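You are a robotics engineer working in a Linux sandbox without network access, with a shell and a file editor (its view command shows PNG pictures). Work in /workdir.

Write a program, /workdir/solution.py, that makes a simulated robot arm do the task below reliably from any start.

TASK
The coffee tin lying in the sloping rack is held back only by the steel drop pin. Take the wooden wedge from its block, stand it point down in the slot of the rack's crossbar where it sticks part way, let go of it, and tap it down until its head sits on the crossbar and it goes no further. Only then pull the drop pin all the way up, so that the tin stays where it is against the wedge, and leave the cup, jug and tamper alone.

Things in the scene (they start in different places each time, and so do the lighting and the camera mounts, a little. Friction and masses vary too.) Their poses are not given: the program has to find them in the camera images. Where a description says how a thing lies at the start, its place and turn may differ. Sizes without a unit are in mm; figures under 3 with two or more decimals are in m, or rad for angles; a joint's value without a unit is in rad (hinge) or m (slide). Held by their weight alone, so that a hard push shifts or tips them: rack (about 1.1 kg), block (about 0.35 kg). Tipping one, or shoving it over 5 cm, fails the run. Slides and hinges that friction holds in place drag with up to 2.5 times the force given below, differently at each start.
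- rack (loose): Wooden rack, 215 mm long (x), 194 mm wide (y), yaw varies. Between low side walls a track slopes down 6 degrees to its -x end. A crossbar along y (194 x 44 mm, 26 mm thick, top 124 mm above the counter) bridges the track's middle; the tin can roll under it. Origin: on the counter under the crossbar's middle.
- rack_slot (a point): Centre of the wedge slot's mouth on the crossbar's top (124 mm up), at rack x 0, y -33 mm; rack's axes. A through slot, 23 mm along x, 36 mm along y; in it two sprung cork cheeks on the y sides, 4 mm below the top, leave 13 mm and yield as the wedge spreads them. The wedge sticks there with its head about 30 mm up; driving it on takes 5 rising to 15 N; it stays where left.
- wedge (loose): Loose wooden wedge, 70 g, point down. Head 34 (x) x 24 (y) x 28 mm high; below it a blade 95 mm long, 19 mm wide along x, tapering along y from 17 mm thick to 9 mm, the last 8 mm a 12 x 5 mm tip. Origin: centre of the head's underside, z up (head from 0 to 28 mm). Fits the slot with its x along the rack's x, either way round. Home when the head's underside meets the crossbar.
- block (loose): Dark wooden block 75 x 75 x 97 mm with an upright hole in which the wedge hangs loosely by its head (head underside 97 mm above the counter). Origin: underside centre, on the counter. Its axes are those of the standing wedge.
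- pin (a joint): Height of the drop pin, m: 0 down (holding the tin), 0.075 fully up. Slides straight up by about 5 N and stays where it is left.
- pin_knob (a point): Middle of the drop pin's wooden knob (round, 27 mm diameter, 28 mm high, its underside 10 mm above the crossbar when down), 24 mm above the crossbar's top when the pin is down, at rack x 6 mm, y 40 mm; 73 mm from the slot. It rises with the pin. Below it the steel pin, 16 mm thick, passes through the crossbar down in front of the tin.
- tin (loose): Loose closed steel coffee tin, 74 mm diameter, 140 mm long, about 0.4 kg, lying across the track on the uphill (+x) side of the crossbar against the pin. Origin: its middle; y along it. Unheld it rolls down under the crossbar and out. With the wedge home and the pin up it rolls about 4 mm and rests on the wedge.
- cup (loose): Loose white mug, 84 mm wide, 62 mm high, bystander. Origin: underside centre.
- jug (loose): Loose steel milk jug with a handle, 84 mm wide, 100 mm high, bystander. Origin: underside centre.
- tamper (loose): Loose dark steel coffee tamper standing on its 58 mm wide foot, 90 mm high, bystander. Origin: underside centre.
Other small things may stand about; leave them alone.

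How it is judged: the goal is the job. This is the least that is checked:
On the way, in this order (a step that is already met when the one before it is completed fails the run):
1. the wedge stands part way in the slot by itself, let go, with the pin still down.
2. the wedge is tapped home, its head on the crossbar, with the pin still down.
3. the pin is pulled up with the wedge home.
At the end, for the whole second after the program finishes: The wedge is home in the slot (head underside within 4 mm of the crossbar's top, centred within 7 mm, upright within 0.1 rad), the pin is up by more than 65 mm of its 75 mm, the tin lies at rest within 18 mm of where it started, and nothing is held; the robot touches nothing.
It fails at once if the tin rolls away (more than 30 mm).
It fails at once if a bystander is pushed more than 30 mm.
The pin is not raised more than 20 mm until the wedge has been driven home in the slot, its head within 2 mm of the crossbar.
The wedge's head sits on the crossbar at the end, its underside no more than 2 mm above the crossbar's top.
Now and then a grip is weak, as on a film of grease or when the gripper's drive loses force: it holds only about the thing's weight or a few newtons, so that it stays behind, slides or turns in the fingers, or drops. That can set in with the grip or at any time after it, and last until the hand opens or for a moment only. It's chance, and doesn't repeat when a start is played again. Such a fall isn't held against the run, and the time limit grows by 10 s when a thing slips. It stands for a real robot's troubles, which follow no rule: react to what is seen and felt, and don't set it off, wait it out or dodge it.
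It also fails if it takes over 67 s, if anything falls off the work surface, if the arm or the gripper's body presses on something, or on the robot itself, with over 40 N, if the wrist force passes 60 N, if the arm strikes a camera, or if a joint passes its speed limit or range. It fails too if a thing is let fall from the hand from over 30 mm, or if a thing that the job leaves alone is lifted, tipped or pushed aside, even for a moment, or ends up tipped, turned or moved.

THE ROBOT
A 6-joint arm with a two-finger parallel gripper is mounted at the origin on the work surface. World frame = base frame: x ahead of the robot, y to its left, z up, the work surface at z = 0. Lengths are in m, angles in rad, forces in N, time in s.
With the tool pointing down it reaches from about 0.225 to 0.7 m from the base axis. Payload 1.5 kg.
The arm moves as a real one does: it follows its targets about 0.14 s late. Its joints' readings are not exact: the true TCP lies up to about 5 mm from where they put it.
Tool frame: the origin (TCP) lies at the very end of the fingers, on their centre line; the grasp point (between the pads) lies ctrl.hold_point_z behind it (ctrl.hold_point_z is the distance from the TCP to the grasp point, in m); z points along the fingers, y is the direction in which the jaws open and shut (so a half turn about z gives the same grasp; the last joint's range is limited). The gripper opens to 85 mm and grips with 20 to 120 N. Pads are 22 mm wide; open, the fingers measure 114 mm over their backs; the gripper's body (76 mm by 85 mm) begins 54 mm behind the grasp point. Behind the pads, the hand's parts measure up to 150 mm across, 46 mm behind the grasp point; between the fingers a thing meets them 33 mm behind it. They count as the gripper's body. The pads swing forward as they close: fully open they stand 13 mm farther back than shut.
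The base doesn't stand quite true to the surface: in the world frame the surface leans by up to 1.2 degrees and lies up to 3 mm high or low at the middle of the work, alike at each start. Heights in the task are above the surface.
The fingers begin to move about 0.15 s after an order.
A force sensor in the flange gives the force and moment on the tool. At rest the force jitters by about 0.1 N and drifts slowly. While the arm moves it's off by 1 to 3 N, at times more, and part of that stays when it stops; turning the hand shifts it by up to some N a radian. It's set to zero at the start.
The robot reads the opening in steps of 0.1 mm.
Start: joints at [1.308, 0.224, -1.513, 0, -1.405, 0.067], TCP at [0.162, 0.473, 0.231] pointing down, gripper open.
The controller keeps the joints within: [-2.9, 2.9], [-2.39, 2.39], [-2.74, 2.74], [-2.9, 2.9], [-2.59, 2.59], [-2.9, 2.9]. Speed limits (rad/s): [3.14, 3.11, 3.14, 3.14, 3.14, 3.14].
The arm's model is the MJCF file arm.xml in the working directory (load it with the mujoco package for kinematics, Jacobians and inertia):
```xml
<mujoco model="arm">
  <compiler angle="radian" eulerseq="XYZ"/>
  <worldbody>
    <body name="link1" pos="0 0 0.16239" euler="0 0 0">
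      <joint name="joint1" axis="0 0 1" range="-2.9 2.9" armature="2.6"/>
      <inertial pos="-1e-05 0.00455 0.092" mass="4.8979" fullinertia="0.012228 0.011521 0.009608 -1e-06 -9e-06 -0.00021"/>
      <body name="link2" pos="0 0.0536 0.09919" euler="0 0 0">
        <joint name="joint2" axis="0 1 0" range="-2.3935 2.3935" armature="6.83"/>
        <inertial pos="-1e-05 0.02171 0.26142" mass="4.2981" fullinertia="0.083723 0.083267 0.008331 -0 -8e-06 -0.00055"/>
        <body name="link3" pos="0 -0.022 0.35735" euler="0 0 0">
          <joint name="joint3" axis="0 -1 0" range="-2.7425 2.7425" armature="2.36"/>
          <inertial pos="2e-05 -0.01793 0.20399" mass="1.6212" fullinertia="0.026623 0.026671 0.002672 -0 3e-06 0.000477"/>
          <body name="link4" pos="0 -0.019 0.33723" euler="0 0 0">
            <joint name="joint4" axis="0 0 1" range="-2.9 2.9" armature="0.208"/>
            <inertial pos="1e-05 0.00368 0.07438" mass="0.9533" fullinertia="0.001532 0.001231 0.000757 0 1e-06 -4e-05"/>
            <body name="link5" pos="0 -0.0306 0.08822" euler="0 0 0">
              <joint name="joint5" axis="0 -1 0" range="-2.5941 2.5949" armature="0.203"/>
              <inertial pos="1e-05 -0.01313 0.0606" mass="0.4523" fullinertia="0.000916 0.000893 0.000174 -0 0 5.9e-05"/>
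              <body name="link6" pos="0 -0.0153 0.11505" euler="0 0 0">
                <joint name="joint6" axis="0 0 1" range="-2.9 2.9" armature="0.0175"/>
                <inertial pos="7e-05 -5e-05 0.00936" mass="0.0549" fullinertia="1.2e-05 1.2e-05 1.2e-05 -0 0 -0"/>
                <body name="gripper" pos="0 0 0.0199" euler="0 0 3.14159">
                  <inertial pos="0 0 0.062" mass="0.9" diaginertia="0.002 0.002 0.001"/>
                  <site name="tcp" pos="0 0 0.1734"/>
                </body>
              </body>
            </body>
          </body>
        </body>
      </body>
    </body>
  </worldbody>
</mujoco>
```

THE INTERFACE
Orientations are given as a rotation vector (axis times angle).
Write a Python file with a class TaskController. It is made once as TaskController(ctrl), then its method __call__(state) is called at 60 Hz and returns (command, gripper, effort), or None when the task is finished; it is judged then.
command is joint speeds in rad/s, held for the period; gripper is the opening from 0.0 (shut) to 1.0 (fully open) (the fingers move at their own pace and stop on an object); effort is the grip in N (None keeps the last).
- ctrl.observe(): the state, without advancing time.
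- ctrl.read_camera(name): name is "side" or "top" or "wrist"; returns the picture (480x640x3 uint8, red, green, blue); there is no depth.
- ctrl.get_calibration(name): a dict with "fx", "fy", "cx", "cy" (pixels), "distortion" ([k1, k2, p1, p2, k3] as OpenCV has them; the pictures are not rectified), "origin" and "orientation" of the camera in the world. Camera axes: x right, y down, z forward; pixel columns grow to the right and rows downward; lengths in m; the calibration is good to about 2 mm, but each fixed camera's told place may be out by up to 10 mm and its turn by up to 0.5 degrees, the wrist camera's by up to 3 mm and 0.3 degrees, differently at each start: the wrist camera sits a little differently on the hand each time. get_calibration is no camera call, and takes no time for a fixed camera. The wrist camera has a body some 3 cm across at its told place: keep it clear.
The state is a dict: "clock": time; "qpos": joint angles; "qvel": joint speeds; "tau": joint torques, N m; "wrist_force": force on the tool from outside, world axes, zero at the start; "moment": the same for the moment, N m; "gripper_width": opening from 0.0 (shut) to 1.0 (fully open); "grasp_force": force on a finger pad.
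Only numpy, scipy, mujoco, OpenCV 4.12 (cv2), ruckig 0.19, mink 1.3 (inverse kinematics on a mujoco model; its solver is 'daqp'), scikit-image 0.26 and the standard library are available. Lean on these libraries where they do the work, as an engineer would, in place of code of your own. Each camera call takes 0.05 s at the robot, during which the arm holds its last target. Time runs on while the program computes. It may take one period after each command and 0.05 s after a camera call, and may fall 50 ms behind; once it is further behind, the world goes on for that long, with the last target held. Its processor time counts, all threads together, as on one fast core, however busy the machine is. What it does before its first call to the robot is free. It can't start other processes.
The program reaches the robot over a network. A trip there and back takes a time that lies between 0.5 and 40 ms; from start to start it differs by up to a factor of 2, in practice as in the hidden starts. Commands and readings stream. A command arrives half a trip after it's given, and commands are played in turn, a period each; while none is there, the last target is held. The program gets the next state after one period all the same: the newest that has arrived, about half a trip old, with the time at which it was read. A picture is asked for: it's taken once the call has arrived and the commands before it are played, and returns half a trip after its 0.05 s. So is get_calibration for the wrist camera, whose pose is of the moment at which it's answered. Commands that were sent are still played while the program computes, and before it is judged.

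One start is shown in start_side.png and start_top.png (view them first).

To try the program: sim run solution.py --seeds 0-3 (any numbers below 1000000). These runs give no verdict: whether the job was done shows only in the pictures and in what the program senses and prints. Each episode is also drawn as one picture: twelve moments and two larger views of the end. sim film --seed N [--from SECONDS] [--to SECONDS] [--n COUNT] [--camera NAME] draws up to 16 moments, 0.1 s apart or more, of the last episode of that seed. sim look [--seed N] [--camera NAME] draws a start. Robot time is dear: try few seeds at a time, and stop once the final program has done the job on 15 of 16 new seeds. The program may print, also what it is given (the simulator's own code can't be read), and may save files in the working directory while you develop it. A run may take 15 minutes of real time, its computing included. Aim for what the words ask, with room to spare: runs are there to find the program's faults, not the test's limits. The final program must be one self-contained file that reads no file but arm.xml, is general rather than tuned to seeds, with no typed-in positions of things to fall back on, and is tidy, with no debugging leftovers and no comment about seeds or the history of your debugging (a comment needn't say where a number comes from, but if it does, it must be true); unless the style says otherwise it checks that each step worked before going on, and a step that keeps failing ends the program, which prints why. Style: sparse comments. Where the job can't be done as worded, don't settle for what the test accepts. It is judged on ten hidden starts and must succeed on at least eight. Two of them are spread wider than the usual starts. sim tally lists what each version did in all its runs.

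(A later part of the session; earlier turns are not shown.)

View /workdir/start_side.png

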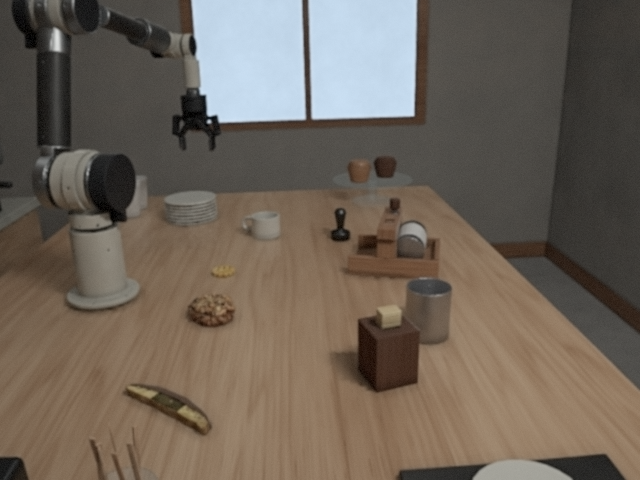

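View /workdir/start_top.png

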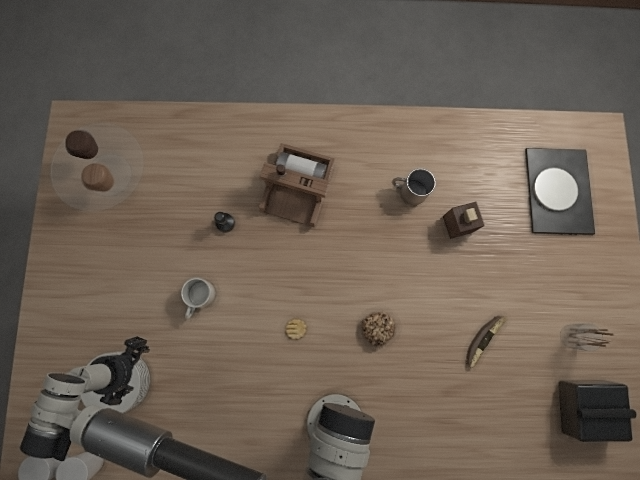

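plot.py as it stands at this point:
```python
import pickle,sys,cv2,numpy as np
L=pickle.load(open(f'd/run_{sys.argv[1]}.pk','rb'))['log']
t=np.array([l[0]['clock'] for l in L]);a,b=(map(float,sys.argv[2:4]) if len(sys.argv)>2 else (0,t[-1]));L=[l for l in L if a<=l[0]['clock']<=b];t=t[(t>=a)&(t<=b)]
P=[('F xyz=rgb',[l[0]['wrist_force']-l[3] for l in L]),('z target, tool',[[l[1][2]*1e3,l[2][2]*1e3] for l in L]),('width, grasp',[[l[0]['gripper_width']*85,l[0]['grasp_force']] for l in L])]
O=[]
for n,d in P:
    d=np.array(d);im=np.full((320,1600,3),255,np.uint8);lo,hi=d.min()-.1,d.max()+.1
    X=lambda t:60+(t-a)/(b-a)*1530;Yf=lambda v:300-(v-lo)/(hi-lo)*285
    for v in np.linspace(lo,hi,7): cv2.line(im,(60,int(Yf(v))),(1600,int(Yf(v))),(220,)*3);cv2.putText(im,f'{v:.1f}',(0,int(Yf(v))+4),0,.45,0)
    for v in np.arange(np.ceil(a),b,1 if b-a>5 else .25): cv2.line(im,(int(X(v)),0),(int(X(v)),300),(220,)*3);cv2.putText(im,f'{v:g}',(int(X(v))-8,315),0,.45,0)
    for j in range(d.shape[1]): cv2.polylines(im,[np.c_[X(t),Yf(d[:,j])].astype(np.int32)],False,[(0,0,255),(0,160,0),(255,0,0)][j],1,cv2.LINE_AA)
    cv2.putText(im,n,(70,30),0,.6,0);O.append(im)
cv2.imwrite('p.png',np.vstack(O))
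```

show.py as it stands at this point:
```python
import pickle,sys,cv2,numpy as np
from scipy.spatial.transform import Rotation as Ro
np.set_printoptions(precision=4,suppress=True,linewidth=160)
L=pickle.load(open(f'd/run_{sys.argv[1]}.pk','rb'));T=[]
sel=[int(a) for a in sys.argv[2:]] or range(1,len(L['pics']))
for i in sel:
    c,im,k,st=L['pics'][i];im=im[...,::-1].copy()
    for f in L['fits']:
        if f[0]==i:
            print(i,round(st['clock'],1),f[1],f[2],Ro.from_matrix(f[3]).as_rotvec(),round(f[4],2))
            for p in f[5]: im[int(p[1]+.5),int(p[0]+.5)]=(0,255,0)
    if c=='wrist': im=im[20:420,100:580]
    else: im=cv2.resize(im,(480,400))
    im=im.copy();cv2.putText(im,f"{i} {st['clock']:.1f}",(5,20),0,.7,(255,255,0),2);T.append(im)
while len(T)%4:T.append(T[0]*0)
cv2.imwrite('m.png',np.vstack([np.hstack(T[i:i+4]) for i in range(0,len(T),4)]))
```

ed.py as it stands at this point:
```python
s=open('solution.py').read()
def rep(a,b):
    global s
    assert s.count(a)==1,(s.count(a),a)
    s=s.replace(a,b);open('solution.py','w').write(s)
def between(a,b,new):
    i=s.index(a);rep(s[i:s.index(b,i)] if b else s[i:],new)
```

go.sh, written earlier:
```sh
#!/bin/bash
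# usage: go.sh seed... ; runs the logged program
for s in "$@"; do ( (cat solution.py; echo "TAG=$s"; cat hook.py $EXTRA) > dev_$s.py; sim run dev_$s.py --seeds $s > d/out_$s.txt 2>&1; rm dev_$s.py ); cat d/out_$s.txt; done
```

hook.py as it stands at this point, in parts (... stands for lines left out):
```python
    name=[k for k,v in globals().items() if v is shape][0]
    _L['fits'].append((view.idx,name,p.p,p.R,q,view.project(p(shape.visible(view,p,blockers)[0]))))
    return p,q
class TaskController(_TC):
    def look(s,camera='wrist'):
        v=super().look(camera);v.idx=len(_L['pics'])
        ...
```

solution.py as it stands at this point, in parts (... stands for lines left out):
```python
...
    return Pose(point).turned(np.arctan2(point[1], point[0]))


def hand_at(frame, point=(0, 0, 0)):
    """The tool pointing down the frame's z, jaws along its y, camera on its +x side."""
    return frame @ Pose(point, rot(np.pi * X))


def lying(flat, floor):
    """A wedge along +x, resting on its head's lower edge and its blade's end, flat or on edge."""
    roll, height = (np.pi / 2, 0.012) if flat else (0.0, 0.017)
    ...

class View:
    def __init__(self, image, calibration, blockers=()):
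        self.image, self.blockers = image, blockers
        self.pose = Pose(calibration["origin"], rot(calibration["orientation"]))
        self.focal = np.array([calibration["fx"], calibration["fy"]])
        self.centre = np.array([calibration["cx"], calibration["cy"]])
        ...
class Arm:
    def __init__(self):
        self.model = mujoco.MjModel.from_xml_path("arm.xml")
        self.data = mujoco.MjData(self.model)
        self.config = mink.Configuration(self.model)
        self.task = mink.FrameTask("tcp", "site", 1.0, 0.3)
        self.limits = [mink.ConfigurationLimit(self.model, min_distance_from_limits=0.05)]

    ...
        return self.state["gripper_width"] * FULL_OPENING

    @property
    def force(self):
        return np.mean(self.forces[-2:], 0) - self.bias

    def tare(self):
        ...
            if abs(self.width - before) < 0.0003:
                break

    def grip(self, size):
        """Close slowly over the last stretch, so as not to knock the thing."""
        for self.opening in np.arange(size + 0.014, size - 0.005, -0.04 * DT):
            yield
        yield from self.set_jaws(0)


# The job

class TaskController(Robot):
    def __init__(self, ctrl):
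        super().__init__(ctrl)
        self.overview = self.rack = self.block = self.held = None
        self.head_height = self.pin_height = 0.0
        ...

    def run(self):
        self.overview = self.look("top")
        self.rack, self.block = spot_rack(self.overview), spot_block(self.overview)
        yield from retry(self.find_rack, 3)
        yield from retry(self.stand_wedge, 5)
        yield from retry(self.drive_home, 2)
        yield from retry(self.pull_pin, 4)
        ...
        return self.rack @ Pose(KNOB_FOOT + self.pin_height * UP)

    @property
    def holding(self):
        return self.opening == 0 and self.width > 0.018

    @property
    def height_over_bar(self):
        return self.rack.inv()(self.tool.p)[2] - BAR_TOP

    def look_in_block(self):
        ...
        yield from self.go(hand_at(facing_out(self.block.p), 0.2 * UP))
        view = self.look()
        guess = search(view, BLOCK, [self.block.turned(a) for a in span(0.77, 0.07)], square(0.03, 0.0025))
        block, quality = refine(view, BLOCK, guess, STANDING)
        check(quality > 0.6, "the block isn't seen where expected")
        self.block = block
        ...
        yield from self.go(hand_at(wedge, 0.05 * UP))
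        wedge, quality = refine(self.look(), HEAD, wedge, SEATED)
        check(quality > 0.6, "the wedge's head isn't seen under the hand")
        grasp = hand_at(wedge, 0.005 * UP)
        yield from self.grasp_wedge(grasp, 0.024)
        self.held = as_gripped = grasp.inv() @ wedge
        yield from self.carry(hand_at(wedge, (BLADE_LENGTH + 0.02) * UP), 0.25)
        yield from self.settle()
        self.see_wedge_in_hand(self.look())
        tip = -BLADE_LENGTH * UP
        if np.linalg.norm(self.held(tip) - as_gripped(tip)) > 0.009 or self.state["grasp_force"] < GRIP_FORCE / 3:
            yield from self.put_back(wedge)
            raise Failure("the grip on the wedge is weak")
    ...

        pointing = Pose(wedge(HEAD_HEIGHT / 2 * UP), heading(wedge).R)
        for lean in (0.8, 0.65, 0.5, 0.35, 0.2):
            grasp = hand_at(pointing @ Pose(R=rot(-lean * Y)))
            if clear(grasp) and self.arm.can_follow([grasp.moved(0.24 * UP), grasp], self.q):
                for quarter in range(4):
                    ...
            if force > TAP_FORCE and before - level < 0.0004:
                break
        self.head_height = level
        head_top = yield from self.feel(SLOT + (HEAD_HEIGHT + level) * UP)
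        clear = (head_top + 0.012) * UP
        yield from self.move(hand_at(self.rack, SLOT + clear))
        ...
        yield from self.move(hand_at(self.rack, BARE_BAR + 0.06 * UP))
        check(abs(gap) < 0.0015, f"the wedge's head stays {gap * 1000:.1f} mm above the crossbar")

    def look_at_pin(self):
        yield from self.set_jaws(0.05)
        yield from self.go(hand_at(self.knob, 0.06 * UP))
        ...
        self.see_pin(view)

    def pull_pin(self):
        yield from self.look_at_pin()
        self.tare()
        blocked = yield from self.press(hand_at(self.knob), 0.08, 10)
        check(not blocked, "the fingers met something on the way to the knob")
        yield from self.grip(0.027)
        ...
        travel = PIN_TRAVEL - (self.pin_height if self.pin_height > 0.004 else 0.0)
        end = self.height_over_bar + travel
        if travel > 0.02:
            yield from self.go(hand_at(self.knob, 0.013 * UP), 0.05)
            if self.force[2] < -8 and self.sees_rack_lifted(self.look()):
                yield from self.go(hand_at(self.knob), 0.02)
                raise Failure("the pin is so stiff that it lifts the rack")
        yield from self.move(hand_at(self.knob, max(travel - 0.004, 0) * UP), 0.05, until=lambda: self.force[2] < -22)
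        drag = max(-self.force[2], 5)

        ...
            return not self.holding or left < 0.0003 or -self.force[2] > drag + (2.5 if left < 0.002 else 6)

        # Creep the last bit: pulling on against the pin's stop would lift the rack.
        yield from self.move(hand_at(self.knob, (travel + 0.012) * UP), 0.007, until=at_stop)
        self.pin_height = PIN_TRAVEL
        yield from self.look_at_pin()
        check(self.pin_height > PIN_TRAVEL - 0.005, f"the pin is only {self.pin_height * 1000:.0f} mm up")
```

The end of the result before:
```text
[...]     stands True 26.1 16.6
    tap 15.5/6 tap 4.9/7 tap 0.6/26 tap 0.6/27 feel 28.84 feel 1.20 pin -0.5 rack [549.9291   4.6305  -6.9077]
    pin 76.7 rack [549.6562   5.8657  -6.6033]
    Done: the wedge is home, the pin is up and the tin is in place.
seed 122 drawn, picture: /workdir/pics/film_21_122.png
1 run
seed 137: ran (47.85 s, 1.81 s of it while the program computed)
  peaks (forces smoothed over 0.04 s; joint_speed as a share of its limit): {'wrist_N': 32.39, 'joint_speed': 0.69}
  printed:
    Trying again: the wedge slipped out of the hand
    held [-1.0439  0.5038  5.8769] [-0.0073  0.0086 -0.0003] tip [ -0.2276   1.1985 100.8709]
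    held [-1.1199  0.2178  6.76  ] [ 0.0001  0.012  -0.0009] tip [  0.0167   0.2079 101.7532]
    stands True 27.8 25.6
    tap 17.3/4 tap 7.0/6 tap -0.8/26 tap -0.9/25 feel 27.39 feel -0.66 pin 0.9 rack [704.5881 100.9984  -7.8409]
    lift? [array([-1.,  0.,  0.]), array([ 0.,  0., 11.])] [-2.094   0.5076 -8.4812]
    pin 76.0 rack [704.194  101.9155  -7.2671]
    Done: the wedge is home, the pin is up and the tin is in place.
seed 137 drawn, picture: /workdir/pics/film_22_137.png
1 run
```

```bash
cd /workdir; python plot.py 137; python show.py 137; python - <<'E'
import pickle,numpy as np
np.set_printoptions(precision=3,suppress=True,linewidth=190)
L=pickle.load(open('d/run_137.pk','rb'))['log']
q=np.array([l[5] for l in L]);print(q.min(0),q.max(0))
for l in L[::12]:
    if l[5][2]>-.42: print(round(l[0]['clock'],1),l[5],l[1],l[2],l[4])
E
```

View /workdir/p.png

View /workdir/m.png

```text
1 3.1 OPEN_PADS [0.6973 0.1071 0.2406] [-3.137  -0.1639 -0.0023] 0.87
2 3.1 RACK [ 0.7054  0.1013 -0.007 ] [0.0047 0.0158 0.0738] 0.96
3 5.7 BLOCK [ 0.4026 -0.3085 -0.0061] [0.0068 0.012  0.1681] 0.98
3 5.7 HEAD [ 0.4038 -0.309   0.0907] [0.0068 0.0121 0.1547] 0.98
4 7.4 HEAD [ 0.4039 -0.306   0.0902] [0.0069 0.0122 0.1673] 1.0
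5 11.9 BLOCK [ 0.4024 -0.3067 -0.0064] [0.0257 0.0123 0.1599] 0.93
5 11.9 HEAD [ 0.4007 -0.3071  0.0904] [0.0256 0.0125 0.1607] 0.93
6 13.7 HEAD [ 0.4009 -0.3041  0.0901] [0.0253 0.0126 0.1571] 1.0
7 17.0 WEDGE [ 0.4022 -0.3069  0.1994] [0.0193 0.0018 0.1578] 0.99
8 20.9 WEDGE [0.7117 0.0676 0.2334] [0.012  0.0118 0.0738] 1.0
8 20.9 RACK [ 0.7048  0.1012 -0.0071] [0.0077 0.0192 0.0728] 0.96
9 25.6 RACK [ 0.7049  0.1011 -0.0071] [0.0066 0.0175 0.0727] 0.89
9 25.6 HEAD [0.7113 0.067  0.1444] [0.0082 0.0187 0.0787] 1.0
10 39.5 RACK [ 0.7046  0.101  -0.0078] [0.0074 0.0157 0.0724] 0.94
10 39.5 KNOB [0.7098 0.1407 0.1272] [0.0074 0.0157 0.0724] 0.75
12 46.2 RACK [ 0.7042  0.1019 -0.0073] [0.0069 0.0172 0.0745] 0.94
12 46.2 KNOB [0.7109 0.1409 0.2029] [0.0069 0.0172 0.0745] 0.78
[-0.597  0.172 -1.665 -0.002 -1.992 -0.762] [ 1.308  1.18   0.002  0.015 -1.119  0.167]
19.5 [ 0.12   1.09  -0.101  0.015 -1.973  0.05 ] [0.707 0.06  0.276] [0.686 0.03  0.285] retry/stand_wedge/insert/carry/move
19.7 [ 0.135  1.111 -0.071  0.015 -1.979  0.068] [0.713 0.068 0.276] [0.706 0.059 0.277] retry/stand_wedge/insert/carry/move
19.9 [ 0.135  1.126 -0.067  0.015 -1.966  0.068] [0.713 0.068 0.264] [0.706 0.064 0.276] retry/stand_wedge/insert/carry/move
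20.1 [ 0.135  1.069 -0.225  0.015 -1.871  0.066] [0.713 0.068 0.241] [0.712 0.065 0.262] retry/stand_wedge/insert/carry/move
20.3 [ 0.135  1.064 -0.237  0.015 -1.864  0.066] [0.713 0.068 0.24 ] [0.711 0.066 0.238] retry/stand_wedge/insert/settle/wait
20.5 [ 0.135  1.064 -0.237  0.015 -1.864  0.066] [0.713 0.068 0.24 ] [0.713 0.067 0.24 ] retry/stand_wedge/insert/settle/wait
20.7 [ 0.135  1.064 -0.237  0.015 -1.864  0.066] [0.713 0.068 0.24 ] [0.713 0.068 0.24 ] retry/stand_wedge/insert/settle/wait
21.2 [ 0.135  1.063 -0.24   0.015 -1.862  0.066] [0.713 0.068 0.239] [0.713 0.068 0.24 ] retry/stand_wedge/insert/carry/move
21.4 [ 0.136  1.05  -0.29   0.012 -1.831  0.066] [0.713 0.067 0.228] [0.713 0.068 0.237] retry/stand_wedge/insert/carry/move
21.6 [ 0.136  1.046 -0.307  0.011 -1.819  0.066] [0.713 0.067 0.224] [0.713 0.068 0.226] retry/stand_wedge/insert/press/move
21.8 [ 0.136  1.033 -0.344  0.011 -1.794  0.066] [0.713 0.067 0.218] [0.713 0.067 0.223] retry/stand_wedge/insert/press/move
22.0 [ 0.136  1.023 -0.38   0.01  -1.77   0.066] [0.713 0.067 0.211] [0.713 0.068 0.216] retry/stand_wedge/insert/press/move
22.2 [ 0.136  1.014 -0.411  0.01  -1.747  0.066] [0.712 0.067 0.204] [0.713 0.067 0.209] retry/stand_wedge/insert/press/move
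39.1 [ 0.236  1.033 -0.417  0.01  -1.708  0.165] [0.711 0.14  0.187] [0.712 0.133 0.192] retry/pull_pin/look_at_pin/go/move
39.3 [ 0.236  1.033 -0.416  0.01  -1.708  0.165] [0.711 0.14  0.187] [0.712 0.14  0.189] retry/pull_pin/look_at_pin/go/settle/wait
39.5 [ 0.236  1.033 -0.416  0.01  -1.708  0.165] [0.711 0.14  0.187] [0.712 0.14  0.188] retry/pull_pin/look_at_pin/go/settle/wait
43.7 [ 0.236  1.034 -0.392  0.011 -1.729  0.165] [0.711 0.14  0.197] [0.711 0.14  0.19 ] retry/pull_pin/move
43.9 [ 0.236  1.037 -0.383  0.011 -1.735  0.165] [0.711 0.14  0.199] [0.711 0.14  0.198] retry/pull_pin/move
44.1 [ 0.236  1.038 -0.377  0.011 -1.74   0.165] [0.711 0.14  0.2  ] [0.711 0.14  0.199] retry/pull_pin/move
44.3 [ 0.236  1.04  -0.37   0.011 -1.745  0.165] [0.711 0.14  0.201] [0.711 0.14  0.201] retry/pull_pin/move
44.5 [ 0.236  1.042 -0.364  0.011 -1.749  0.165] [0.711 0.14  0.203] [0.711 0.14  0.202] retry/pull_pin/move
44.7 [ 0.236  1.043 -0.36   0.011 -1.752  0.165] [0.711 0.14  0.204] [0.711 0.14  0.204] retry/pull_pin/look_at_pin/set_jaws/wait
44.9 [ 0.236  1.043 -0.36   0.011 -1.752  0.165] [0.711 0.14  0.204] [0.711 0.14  0.205] retry/pull_pin/look_at_pin/set_jaws/wait
45.1 [ 0.236  1.043 -0.36   0.011 -1.752  0.165] [0.711 0.14  0.204] [0.711 0.14  0.205] retry/pull_pin/look_at_pin/set_jaws/wait
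45.3 [ 0.236  1.063 -0.297  0.011 -1.795  0.166] [0.711 0.14  0.215] [0.711 0.14  0.206] retry/pull_pin/look_at_pin/go/move
45.5 [ 0.235  1.145 -0.068  0.011 -1.936  0.167] [0.712 0.14  0.251] [0.711 0.14  0.228] retry/pull_pin/look_at_pin/go/move
45.7 [ 0.235  1.128 -0.077  0.011 -1.947  0.167] [0.712 0.139 0.261] [0.708 0.139 0.25 ] retry/pull_pin/look_at_pin/go/move
45.9 [ 0.235  1.128 -0.077  0.011 -1.948  0.167] [0.712 0.139 0.261] [0.704 0.138 0.257] retry/pull_pin/look_at_pin/go/settle/wait
46.1 [ 0.235  1.128 -0.077  0.011 -1.948  0.167] [0.712 0.139 0.261] [0.704 0.138 0.259] retry/pull_pin/look_at_pin/go/settle/wait
```

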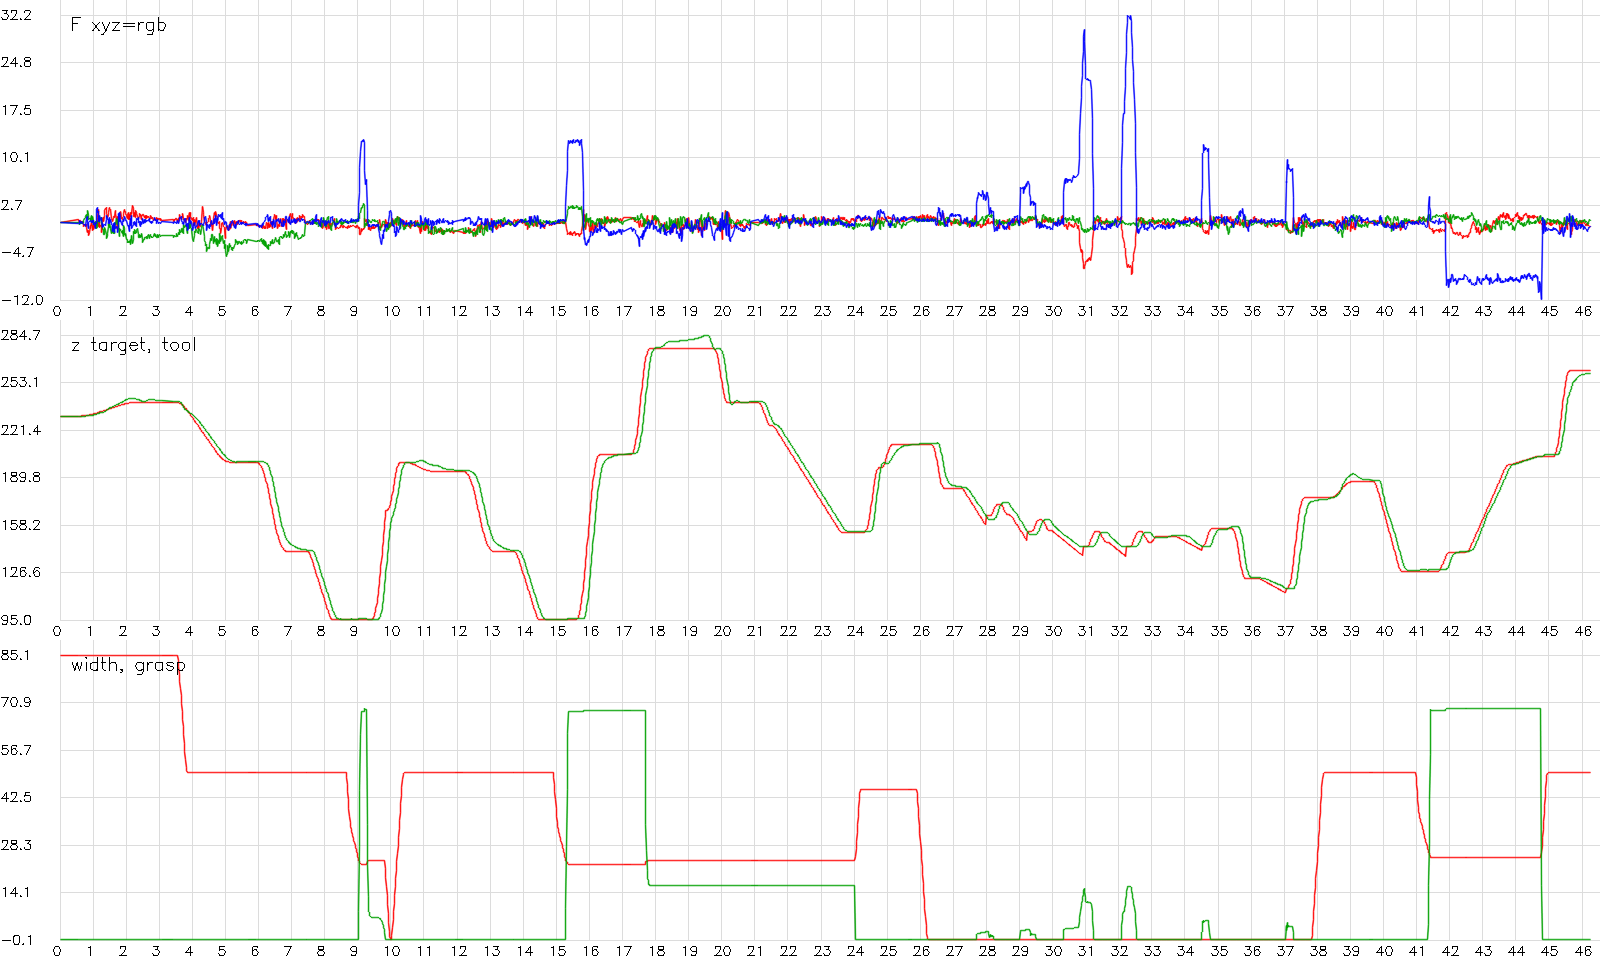

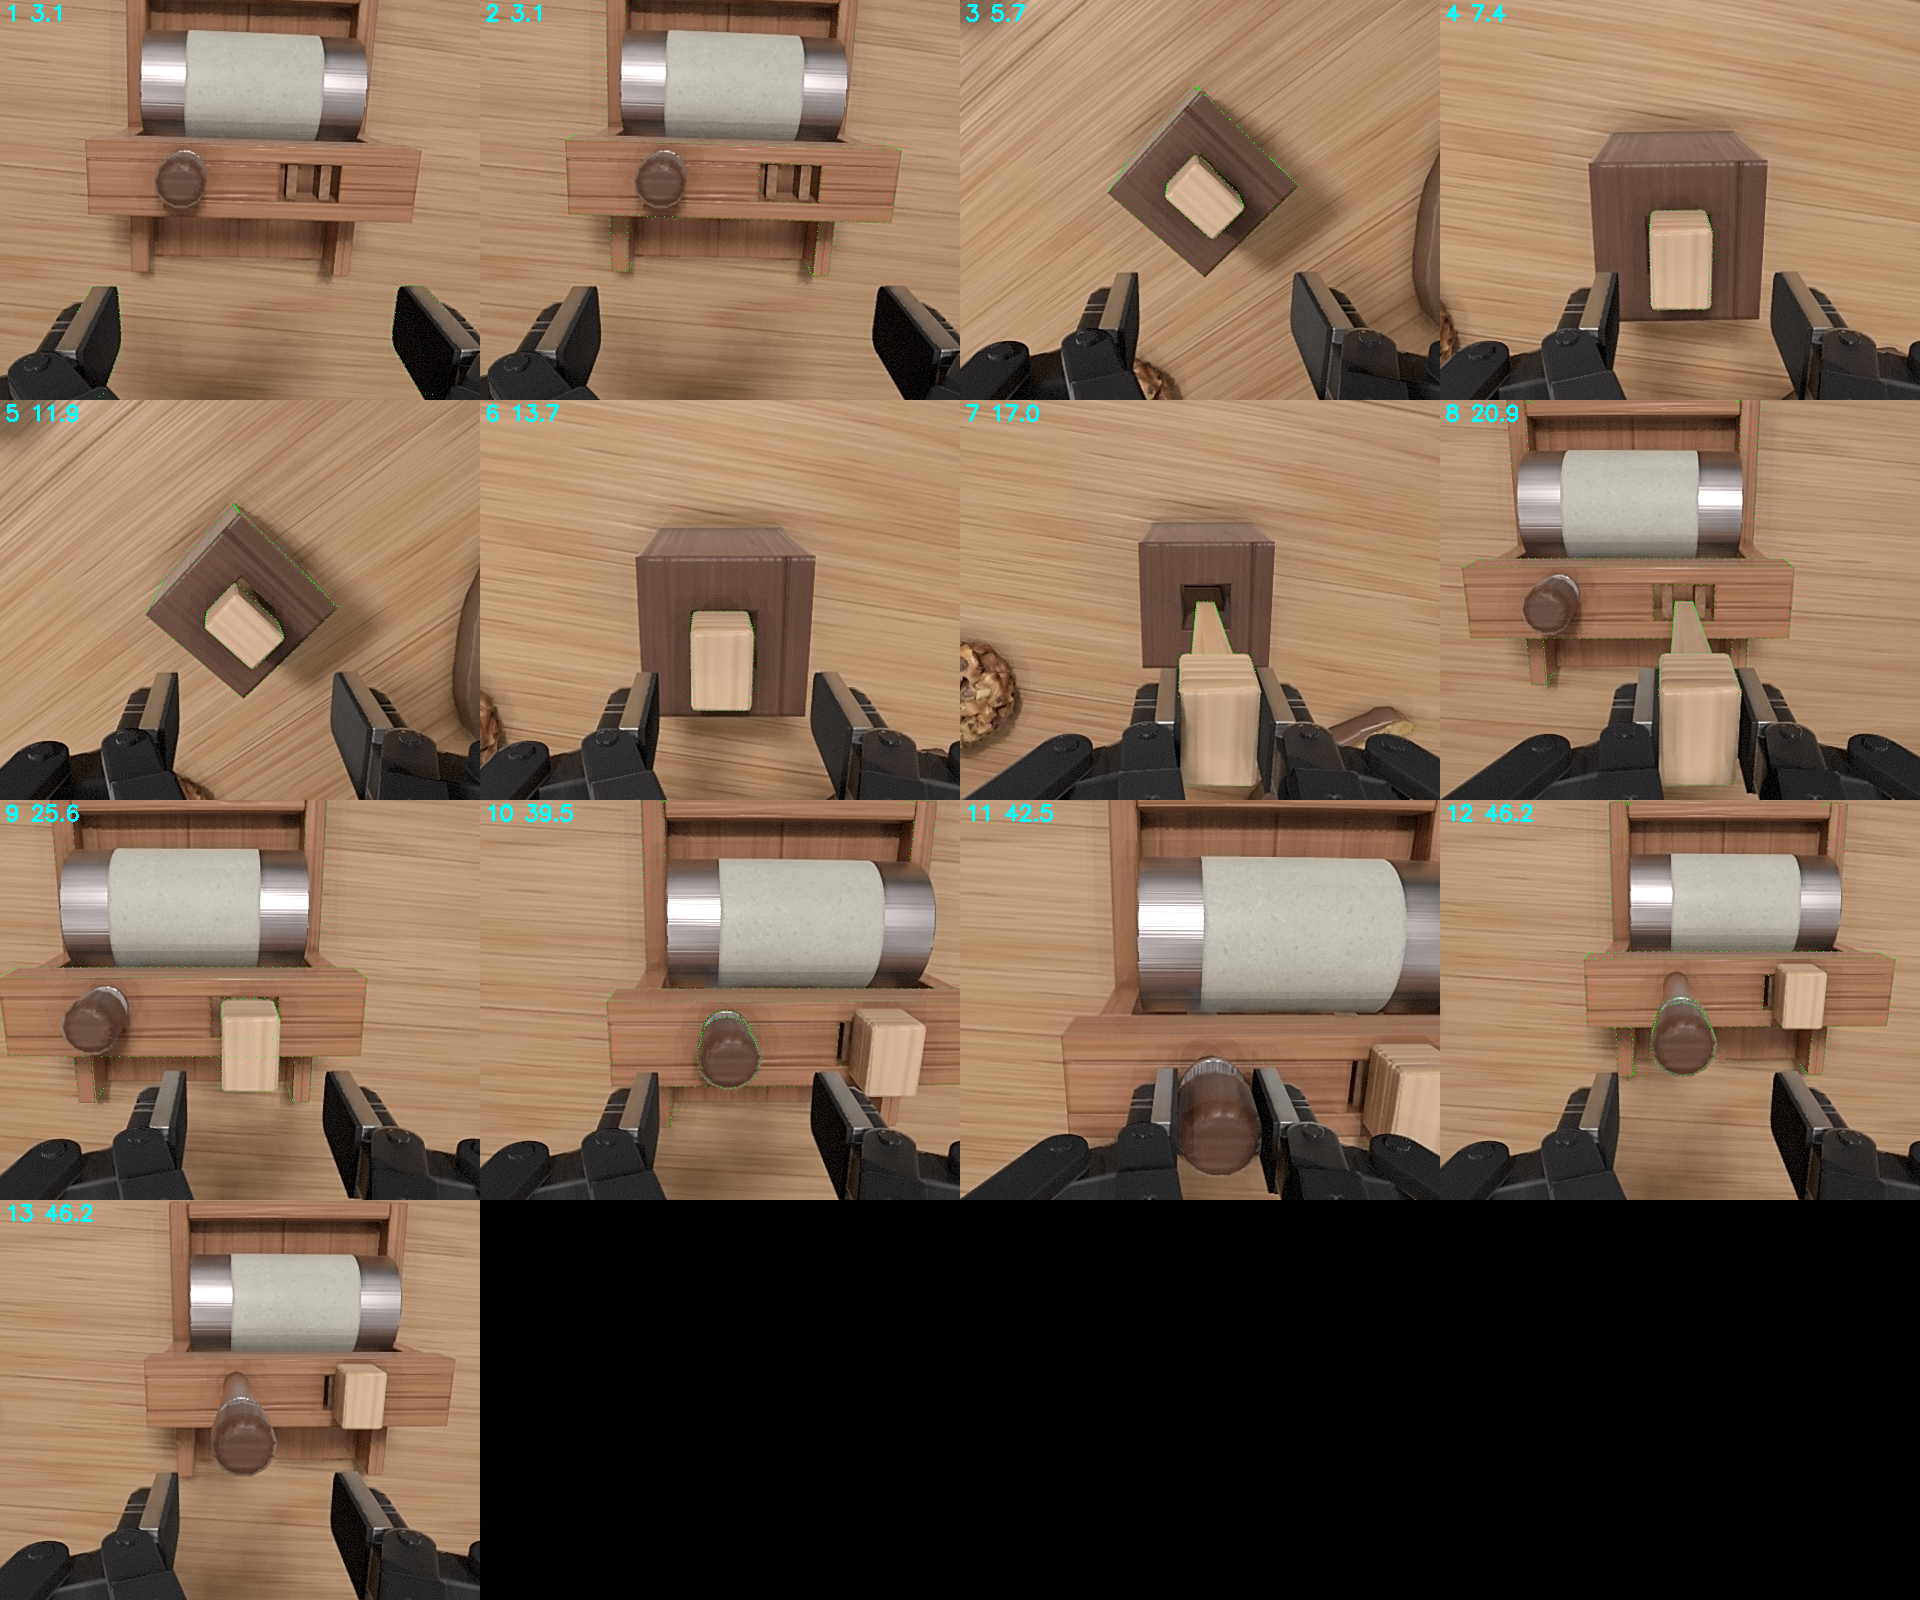

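```bash
cd /workdir; python - <<'E'
from ed import rep,between
between("def hand_at(","def lying(",'''def hand_at(frame, point=(0, 0, 0), lean=0.0):
    """The tool pointing down the frame's z, jaws along its y, camera on its +x side, wrist leaning to -x."""
    return frame @ Pose(point, rot(-lean * Y) @ rot(np.pi * X))


def lean_to_reach(*things):
    return np.clip((max(np.linalg.norm(thing.p[:2]) for thing in things) - 0.675) / 0.3, 0.0, 0.2)


''')
rep("hand_at(pointing @ Pose(R=rot(-lean * Y)))","hand_at(pointing, lean=lean)")
rep('''        self.data = mujoco''','''        self.model.jnt_range[2, 1] = -0.1  # Keeps the elbow from straightening.
        self.data = mujoco''')
rep('"site", 1.0, 0.3)','"site", 1.0, 0.15)')
rep("        grasp = hand_at(wedge, 0.005 * UP)\n","        lean = lean_to_reach(self.rack, self.block)\n        grasp = hand_at(wedge, 0.005 * UP + 0.011 * lean * (X + UP), lean)\n")
rep("self.carry(hand_at(wedge, (BLADE_LENGTH + 0.02) * UP), 0.25)","self.carry(grasp.moved((BLADE_LENGTH + 0.015) * wedge.R[:, 2]), 0.25)")
rep(' or self.state["grasp_force"] < GRIP_FORCE / 3:',' or not self.firm:')
rep('''    @property
    def force(''','''    @property
    def holding(self):
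        return self.opening == 0 and self.width > 0.018

    @property
    def firm(self):
        return self.state["grasp_force"] > GRIP_FORCE / 2

    @property
    def force(''')
rep('''    @property
    def holding(self):
        return self.opening == 0 and self.width > 0.018

    @property
    def height_over''','''    @property
    def height_over''')
between("    def grip(","\n\n# The job",'''    def grip(self, size):
        """Close slowly over the last stretch, so as not to knock the thing; grip anew if it feels weak."""
        for attempt in range(3):
            if attempt:
                yield from self.set_jaws(size + 0.024)
            for opening in np.arange(size + 0.014, size - 0.005, -0.04 * DT):
                self.opening = opening
                yield
            yield from self.set_jaws(0)
            if self.firm or not self.holding:
                return
''')
rep("        self.rack, self.block = spot_rack(self.overview), spot_block(self.overview)\n        yield from retry(self.find_rack, 3)\n","        self.rack = spot_rack(self.overview)\n        yield from retry(self.find_rack, 3)\n        self.block = Pose(spot_block(self.overview).p, self.rack.R)\n")
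rep("refine(view, BLOCK, guess, STANDING)","refine(view, BLOCK, guess, LEVEL)")
rep("SEATED = ","LEVEL = (0.02, 0.02, 0.01, 0.005, 0.005, 0.1)\nSEATED = ")
between("        head_top = yield","    def look_at_pin",'''        clear = (HEAD_HEIGHT + level + 0.015) * UP
        yield from self.move(hand_at(self.rack, SLOT + clear))
        check(level < 0.008, "the wedge jams part way")
        yield from self.move(hand_at(self.rack, BARE_BAR + clear))
        gap = level - (yield from self.feel(BARE_BAR + np.clip(level, -0.004, 0.004) * UP))
        yield from self.move(hand_at(self.rack, BARE_BAR + 0.06 * UP))
        check(-0.002 < gap < 0.001, f"the wedge's head is felt {gap * 1000:.1f} mm above the crossbar")

''')
rep('''        yield from self.look_at_pin()
        self.tare()
        blocked = yield from self.press(hand_at(self.knob), 0.08, 10)''','''        def raised(height):
            return hand_at(self.knob, height * UP, lean_to_reach(self.rack))

        yield from self.look_at_pin()
        self.tare()
        blocked = yield from self.press(raised(0), 0.08, 10)''')
rep("hand_at(self.knob, 0.013 * UP)","raised(0.013)")
rep("self.go(hand_at(self.knob), 0.02)","self.go(raised(0), 0.02)")
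rep("hand_at(self.knob, max(travel - 0.004, 0) * UP)","raised(max(travel - 0.004, 0))")
rep("hand_at(self.knob, (travel + 0.012) * UP)","raised(travel + 0.012)")
rep("        self.image, self.blockers = image, blockers\n","        self.blockers = blockers\n")
h=open('hook.py').read()
h=h.replace("class TaskController(_TC):","class View(View):\n    def __init__(s,im,*a): super().__init__(im,*a);s.image=im\nclass TaskController(_TC):")
open('hook.py','w').write(h)
E
./go.sh 137; sed -n '/^# The job/,$p' solution.py
```

```text
seed 137: ran (39.85 s, 1.5 s of it while the program computed)
  peaks (forces smoothed over 0.04 s; joint_speed as a share of its limit): {'wrist_N': 32.64, 'joint_speed': 0.67}
  printed:
    held [-3.1792  0.1048  7.2357] [ 0.0049 -0.1135  0.001 ] tip [-13.9393  -0.367  101.6232]
    held [-3.4526  0.1031  7.8484] [ 0.0061 -0.1133  0.001 ] tip [-14.1897  -0.4786 102.2379]
    stands True 27.2 19.3
    tap 16.6/5 tap 6.3/6 tap -0.5/25 tap -0.6/25 feel -0.35 pin 0.9 rack [704.6437 100.9982  -7.8151]
    pin 75.2 rack [704.0323 102.4721  -7.4986]
    Done: the wedge is home, the pin is up and the tin is in place.
seed 137 drawn, picture: /workdir/pics/film_23_137.png
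1 run
# The job

class TaskController(Robot):
    def __init__(self, ctrl):
        super().__init__(ctrl)
        self.overview = self.rack = self.block = self.held = None
        self.head_height = self.pin_height = 0.0
        self.script = self.run()

    def __call__(self, state):
        self.sense(state)
        try:
            next(self.script)
        except StopIteration:
            return None
        except Failure as failure:
            print(f"Stopped: {failure}")
            return None
        return self.command()

    def run(self):
        self.overview = self.look("top")
        self.rack = spot_rack(self.overview)
        yield from retry(self.find_rack, 3)
        self.block = Pose(spot_block(self.overview).p, self.rack.R)
        yield from retry(self.stand_wedge, 5)
        yield from retry(self.drive_home, 2)
        yield from retry(self.pull_pin, 4)
        check(self.sees_tin(self.look()), "the tin is no longer behind the crossbar")
        print("Done: the wedge is home, the pin is up and the tin is in place.")

    def find_rack(self):
        yield from self.go(hand_at(self.rack, 0.24 * UP), 0.5)
        self.centre_camera()
        view = self.look()
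        self.rack = search(view, RACK, [self.rack.turned(a) for a in span(0.12, 0.03)], square(0.03, 0.0025),
                           [(TRACK_AND_TIN, self.rack)])
        self.see_rack(view)

    def see_rack(self, view, blockers=()):
        blockers = [(TRACK_AND_TIN, self.rack), (KNOB, self.knob), *blockers]
        guess = search(view, RACK, [self.rack.turned(a) for a in span(0.03, 0.03)], square(0.0075, 0.0015), blockers)
        rack, quality = refine(view, RACK, guess, STANDING, blockers)
        check(quality > 0.6, "the rack isn't seen where expected")
        self.rack = rack

    def see_fallen_wedge(self, view, spot):
        found = []
        for flat in (True, False):
            guesses = [spot.turned(a) @ lying(flat, self.block.p[2]) for a in span(0.16, 0.04)]
            guess = search(view, FALLEN_WEDGE, guesses, square(0.012, 0.0015))
            found.append(refine(view, FALLEN_WEDGE, guess, LYING)[::-1])
        quality, wedge = best(found)
        check(quality > 0.6, "the wedge is neither in its block, nor in the slot, nor flat on the counter")
        return wedge

    def see_wedge_in_hand(self, view):
        """The pads leave the wedge free to slide along them and to swing about the jaws' axis."""
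        tool, pivot = self.tool, Pose(-0.012 * UP)
        swung = [tool @ pivot @ Pose(R=rot(a * Y)) @ pivot.inv() @ self.held for a in span(0.3, 0.03)]
        slides = np.array(list(product(span(0.004, 0.001), span(0.003, 0.001), np.arange(-0.004, 0.021, 0.002))))
        wedge, quality = refine(view, WEDGE, search(view, WEDGE, swung, slides @ tool.R.T), PINCHED)
        check(self.holding and quality > 0.6, "the wedge isn't seen in the hand")
        self.held = tool.inv() @ wedge
        return wedge

    def see_pin(self, view):
        guesses = [self.rack @ Pose(KNOB_FOOT + h * UP) for h in np.arange(0, PIN_TRAVEL + 0.004, 0.002)]
        knob, quality = refine(view, KNOB, search(view, KNOB, guesses, np.zeros((1, 3))), GUIDED)
        check(quality > 0.5, "the pin's knob isn't seen")
        self.pin_height = (self.rack.inv()(knob.p) - KNOB_FOOT)[2]

    def sees_tin(self, view):
        tin, bar = (view.tones_at(self.rack(square(0.008, 0.002) + p)) for p in (TIN_TOP, BARE_BAR))
        return tin[2] < 0.7 * bar[2]

    def sees_rack_lifted(self, view):
        blockers = [(TRACK_AND_TIN, self.rack), (HEAD, self.rack @ Pose(SLOT))]
        shifts = np.vstack([square(0.003, 0.001) + h * UP for h in np.arange(0, 0.015, 0.001)])
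        return search(view, RACK, [self.rack], shifts, blockers).p[2] > self.rack.p[2] + 0.006

    @property
    def knob(self):
        return self.rack @ Pose(KNOB_FOOT + self.pin_height * UP)

    @property
    def height_over_bar(self):
        return self.rack.inv()(self.tool.p)[2] - BAR_TOP

    def look_in_block(self):
        self.opening = 0.05
        yield from self.rise_to(0.2)
        yield from self.go(hand_at(facing_out(self.block.p), 0.2 * UP))
        view = self.look()
        guess = search(view, BLOCK, [self.block.turned(a) for a in span(0.77, 0.07)], square(0.03, 0.0025))
        block, quality = refine(view, BLOCK, guess, LEVEL)
        check(quality > 0.6, "the block isn't seen where expected")
        self.block = block
        seats = [block @ Pose(BLOCK_TOP * UP).turned(a) for a in np.linspace(0, 2 * np.pi, 48, endpoint=False)]
        seats = [seat for seat in seats if seat.R[:2, 0] @ seat.p[:2] > 0]
        wedge, quality = refine(view, HEAD, search(view, HEAD, seats, square(0.006, 0.001)), SEATED)
        return wedge if quality > 0.7 and is_pale(view, wedge) else None

    def look_in_slot(self):
        yield from self.set_jaws(0.045)
        yield from self.rise_to(self.rack(SLOT)[2] + 0.08)
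        yield from self.go(hand_at(self.rack, SLOT + 0.095 * UP))
        view = self.look()
        self.see_rack(view)
        guesses = [self.rack @ Pose(SLOT + h * UP) for h in np.arange(0, 0.056, 0.003)]
        wedge, quality = refine(view, HEAD, search(view, HEAD, guesses, square(0.01, 0.001)), STANDING)
        self.head_height = self.rack.inv()(wedge.p)[2] - BAR_TOP
        return quality > (0.6 if is_pale(view, wedge) else 0.8)

    def stand_wedge(self):
        if not self.holding:
            lost_over_slot = self.held and np.linalg.norm((self.tool.p - self.rack(SLOT))[:2]) < 0.05
            if lost_over_slot and (yield from self.look_in_slot()):
                return
            wedge = (yield from self.look_in_block()) or (yield from self.rescue_wedge())
            check(wedge, "the wedge isn't in its block")
            yield from self.take_wedge(wedge)
        yield from self.insert(lambda: self.rack @ Pose(SLOT), STICK_HEIGHT, self.see_rack)
        check((yield from self.look_in_slot()), "the wedge isn't standing in the slot")

    def carry(self, goal, speed=0.35):
        dropped = yield from self.move(goal, speed, until=lambda: not self.holding)
        check(not dropped, "the wedge slipped out of the hand")

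    def grasp_wedge(self, grasp, size):
        self.tare()
        blocked = yield from self.press(grasp, 0.07, 8)
        check(not blocked, "the fingers met something on the way to the wedge")
        yield from self.grip(size)
        check(self.holding, "the fingers missed the wedge")

    def take_wedge(self, wedge):
        yield from self.go(hand_at(wedge, 0.05 * UP))
        wedge, quality = refine(self.look(), HEAD, wedge, SEATED)
        check(quality > 0.6, "the wedge's head isn't seen under the hand")
        lean = lean_to_reach(self.rack, self.block)
        grasp = hand_at(wedge, 0.005 * UP + 0.011 * lean * (X + UP), lean)
        yield from self.grasp_wedge(grasp, 0.024)
        self.held = as_gripped = grasp.inv() @ wedge
        yield from self.carry(grasp.moved((BLADE_LENGTH + 0.015) * wedge.R[:, 2]), 0.25)
        yield from self.settle()
        self.see_wedge_in_hand(self.look())
        tip = -BLADE_LENGTH * UP
        if np.linalg.norm(self.held(tip) - as_gripped(tip)) > 0.009 or not self.firm:
            yield from self.put_back(wedge)
            raise Failure("the grip on the wedge is weak")

    def put_back(self, seat):
        hole = Pose(BLOCK_TOP * UP, self.block.R.T @ seat.R)
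        yield from self.insert(lambda: self.block @ hole, 0.002)
        yield from self.set_jaws(0.055)

    def insert(self, mouth, head_height, see_mouth=lambda view, blockers: None):
        """Lower the blade into an opening. The same camera gives both their poses, so its errors cancel."""
        def over(height):
            return mouth() @ Pose(height * UP) @ self.held.inv()

        if np.linalg.norm((over(0).p - self.target.p)[:2]) > 0.03:
            high = over(CARRY_HEIGHT - mouth().p[2])
            yield from self.carry(self.target.moved((high.p - self.target.p) * UP))
            yield from self.carry(high)
        for _ in range(4):
            yield from self.carry(over(BLADE_LENGTH + 0.022))
            yield from self.settle()
            view = self.look()
            see_mouth(view, [(WEDGE, self.see_wedge_in_hand(view))])
            if angle_between(over(0), self.target) > 0.06:
                continue
            self.tare()
            yield from self.carry(over(BLADE_LENGTH + 0.006), 0.06)
            yield from self.press(over(head_height), 0.035, 7, lambda: not self.holding)
            if not self.holding or (mouth().inv() @ self.tool @ self.held).p[2] < head_height + 0.012:
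                return
        raise Failure("the wedge won't go in")

    def rescue_wedge(self):
        """Pick the fallen wedge off the counter with a leaning hand and hang it back in its block."""
        self.opening = FULL_OPENING
        between = facing_out((self.block.p + self.rack(SLOT)) * (0.5, 0.5, 0))
        yield from self.go(hand_at(between, (0.02, 0, 0.31)))
        self.overview.pose = self.overview.pose.moved((self.block.p - spot_block(self.overview).p) * (1, 1, 0))
        heights = obstacle_heights(self.overview, self.rack)
        spot = spot_fallen_wedge(self.look(), heights < 0, self.rack, self.block)
        above = hand_at(facing_out(spot.p), 0.2 * UP)
        check(self.arm.can_follow([above], self.q), "the wedge isn't seen within reach")
        yield from self.go(above)
        wedge = self.see_fallen_wedge(self.look(), spot)
        upright = hand_at(between, CARRY_HEIGHT * UP)
        grasp, seat = self.plan_rescue(wedge, upright, heights)
        self.opening = 0.055
        yield from self.move(grasp.moved(0.2 * UP))
        yield from self.go(grasp.moved(0.04 * UP), 0.25)
        self.held = grasp.inv() @ wedge
        yield from self.grasp_wedge(grasp, abs(self.held.R[1]) @ (0.034, 0.024, 0))
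        yield from self.carry(grasp.moved(0.24 * UP))
        yield from self.carry(upright)
        yield from self.put_back(seat)
        return (yield from self.look_in_block())

    def plan_rescue(self, wedge, via, heights):
        def clear(tool):
            points = tool(HAND.points)
            cells = np.round((points - COUNTER[0, 0])[:, :2] / CELL).astype(int)
            below = heights.flat[np.ravel_multi_index(cells.T, heights.shape, mode="clip")]
            return (points[:, 2] - self.block.p[2] > below).all()

        pointing = Pose(wedge(HEAD_HEIGHT / 2 * UP), heading(wedge).R)
        for lean in (0.8, 0.65, 0.5, 0.35, 0.2):
            grasp = hand_at(pointing, lean=lean)
            if clear(grasp) and self.arm.can_follow([grasp.moved(0.24 * UP), grasp], self.q):
                for quarter in range(4):
                    seat = self.block @ Pose(BLOCK_TOP * UP).turned(quarter * np.pi / 2)
                    tool = seat @ wedge.inv() @ grasp
                    if clear(tool.moved(0.015 * UP)) and self.arm.can_follow([via, tool.moved(0.18 * UP), tool], self.q):
                        return grasp, seat
        raise Failure("the hand can't get at the fallen wedge")

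    def over_head(self, height):
        return hand_at(self.rack, SLOT + (HEAD_HEIGHT + height) * UP)

    def tap(self, level):
        """One stroke of the shut fingertips on a head at this level. Returns the new level and the force."""
        if level > 0.012:
            depth, speed = max(level - 0.008, 0.007), 0.035
        else:
            depth, speed = -0.008, 0.018
        yield from self.press(self.over_head(depth - 0.02), speed, TAP_FORCE,
                              lambda: self.height_over_bar - HEAD_HEIGHT < depth)
        force = self.force[2]
        yield from self.wait(0.1)
        level = self.height_over_bar - HEAD_HEIGHT
        yield from self.move(self.over_head(level + 0.01))
        yield from self.wait(0.4, lambda: self.height_over_bar - HEAD_HEIGHT > level + 0.002)
        yield from self.move(self.over_head(level + 0.003))
        return level, force

    def feel(self, point):
        """The height over the crossbar at which the fingertips touch, near a point of the rack."""
        yield from self.go(hand_at(self.rack, point + 0.007 * UP))
        self.tare()
        touched = yield from self.press(hand_at(self.rack, point - 0.015 * UP), 0.012, 3)
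        check(touched, "the fingertips found nothing to touch")
        return self.height_over_bar

    def drive_home(self):
        yield from self.set_jaws(0)
        level = self.head_height
        yield from self.go(self.over_head(level + 0.01))
        self.tare()
        for _ in range(10):
            before = level
            level, force = yield from self.tap(level)
            if force > TAP_FORCE and before - level < 0.0004:
                break
        self.head_height = level
        clear = (HEAD_HEIGHT + level + 0.015) * UP
        yield from self.move(hand_at(self.rack, SLOT + clear))
        check(level < 0.008, "the wedge jams part way")
        yield from self.move(hand_at(self.rack, BARE_BAR + clear))
        gap = level - (yield from self.feel(BARE_BAR + np.clip(level, -0.004, 0.004) * UP))
        yield from self.move(hand_at(self.rack, BARE_BAR + 0.06 * UP))
        check(-0.002 < gap < 0.001, f"the wedge's head is felt {gap * 1000:.1f} mm above the crossbar")

    def look_at_pin(self):
        yield from self.set_jaws(0.05)
        yield from self.go(hand_at(self.knob, 0.06 * UP))
        view = self.look()
        self.see_rack(view, [(HEAD, self.rack @ Pose(SLOT))])
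        self.see_pin(view)

    def pull_pin(self):
        def raised(height):
            return hand_at(self.knob, height * UP, lean_to_reach(self.rack))

        yield from self.look_at_pin()
        self.tare()
        blocked = yield from self.press(raised(0), 0.08, 10)
        check(not blocked, "the fingers met something on the way to the knob")
        yield from self.grip(0.027)
        check(self.holding, "the fingers missed the knob")
        travel = PIN_TRAVEL - (self.pin_height if self.pin_height > 0.004 else 0.0)
        end = self.height_over_bar + travel
        if travel > 0.02:
            yield from self.go(raised(0.013), 0.05)
            if self.force[2] < -8 and self.sees_rack_lifted(self.look()):
                yield from self.go(raised(0), 0.02)
                raise Failure("the pin is so stiff that it lifts the rack")
        yield from self.move(raised(max(travel - 0.004, 0)), 0.05, until=lambda: self.force[2] < -22)
        drag = max(-self.force[2], 5)

        def at_stop():
            left = end - self.height_over_bar
            return not self.holding or left < 0.0003 or -self.force[2] > drag + (2.5 if left < 0.002 else 6)

        # Creep the last bit: pulling on against the pin's stop would lift the rack.
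        yield from self.move(raised(travel + 0.012), 0.007, until=at_stop)
        self.pin_height = PIN_TRAVEL
        yield from self.look_at_pin()
        check(self.pin_height > PIN_TRAVEL - 0.005, f"the pin is only {self.pin_height * 1000:.0f} mm up")
```

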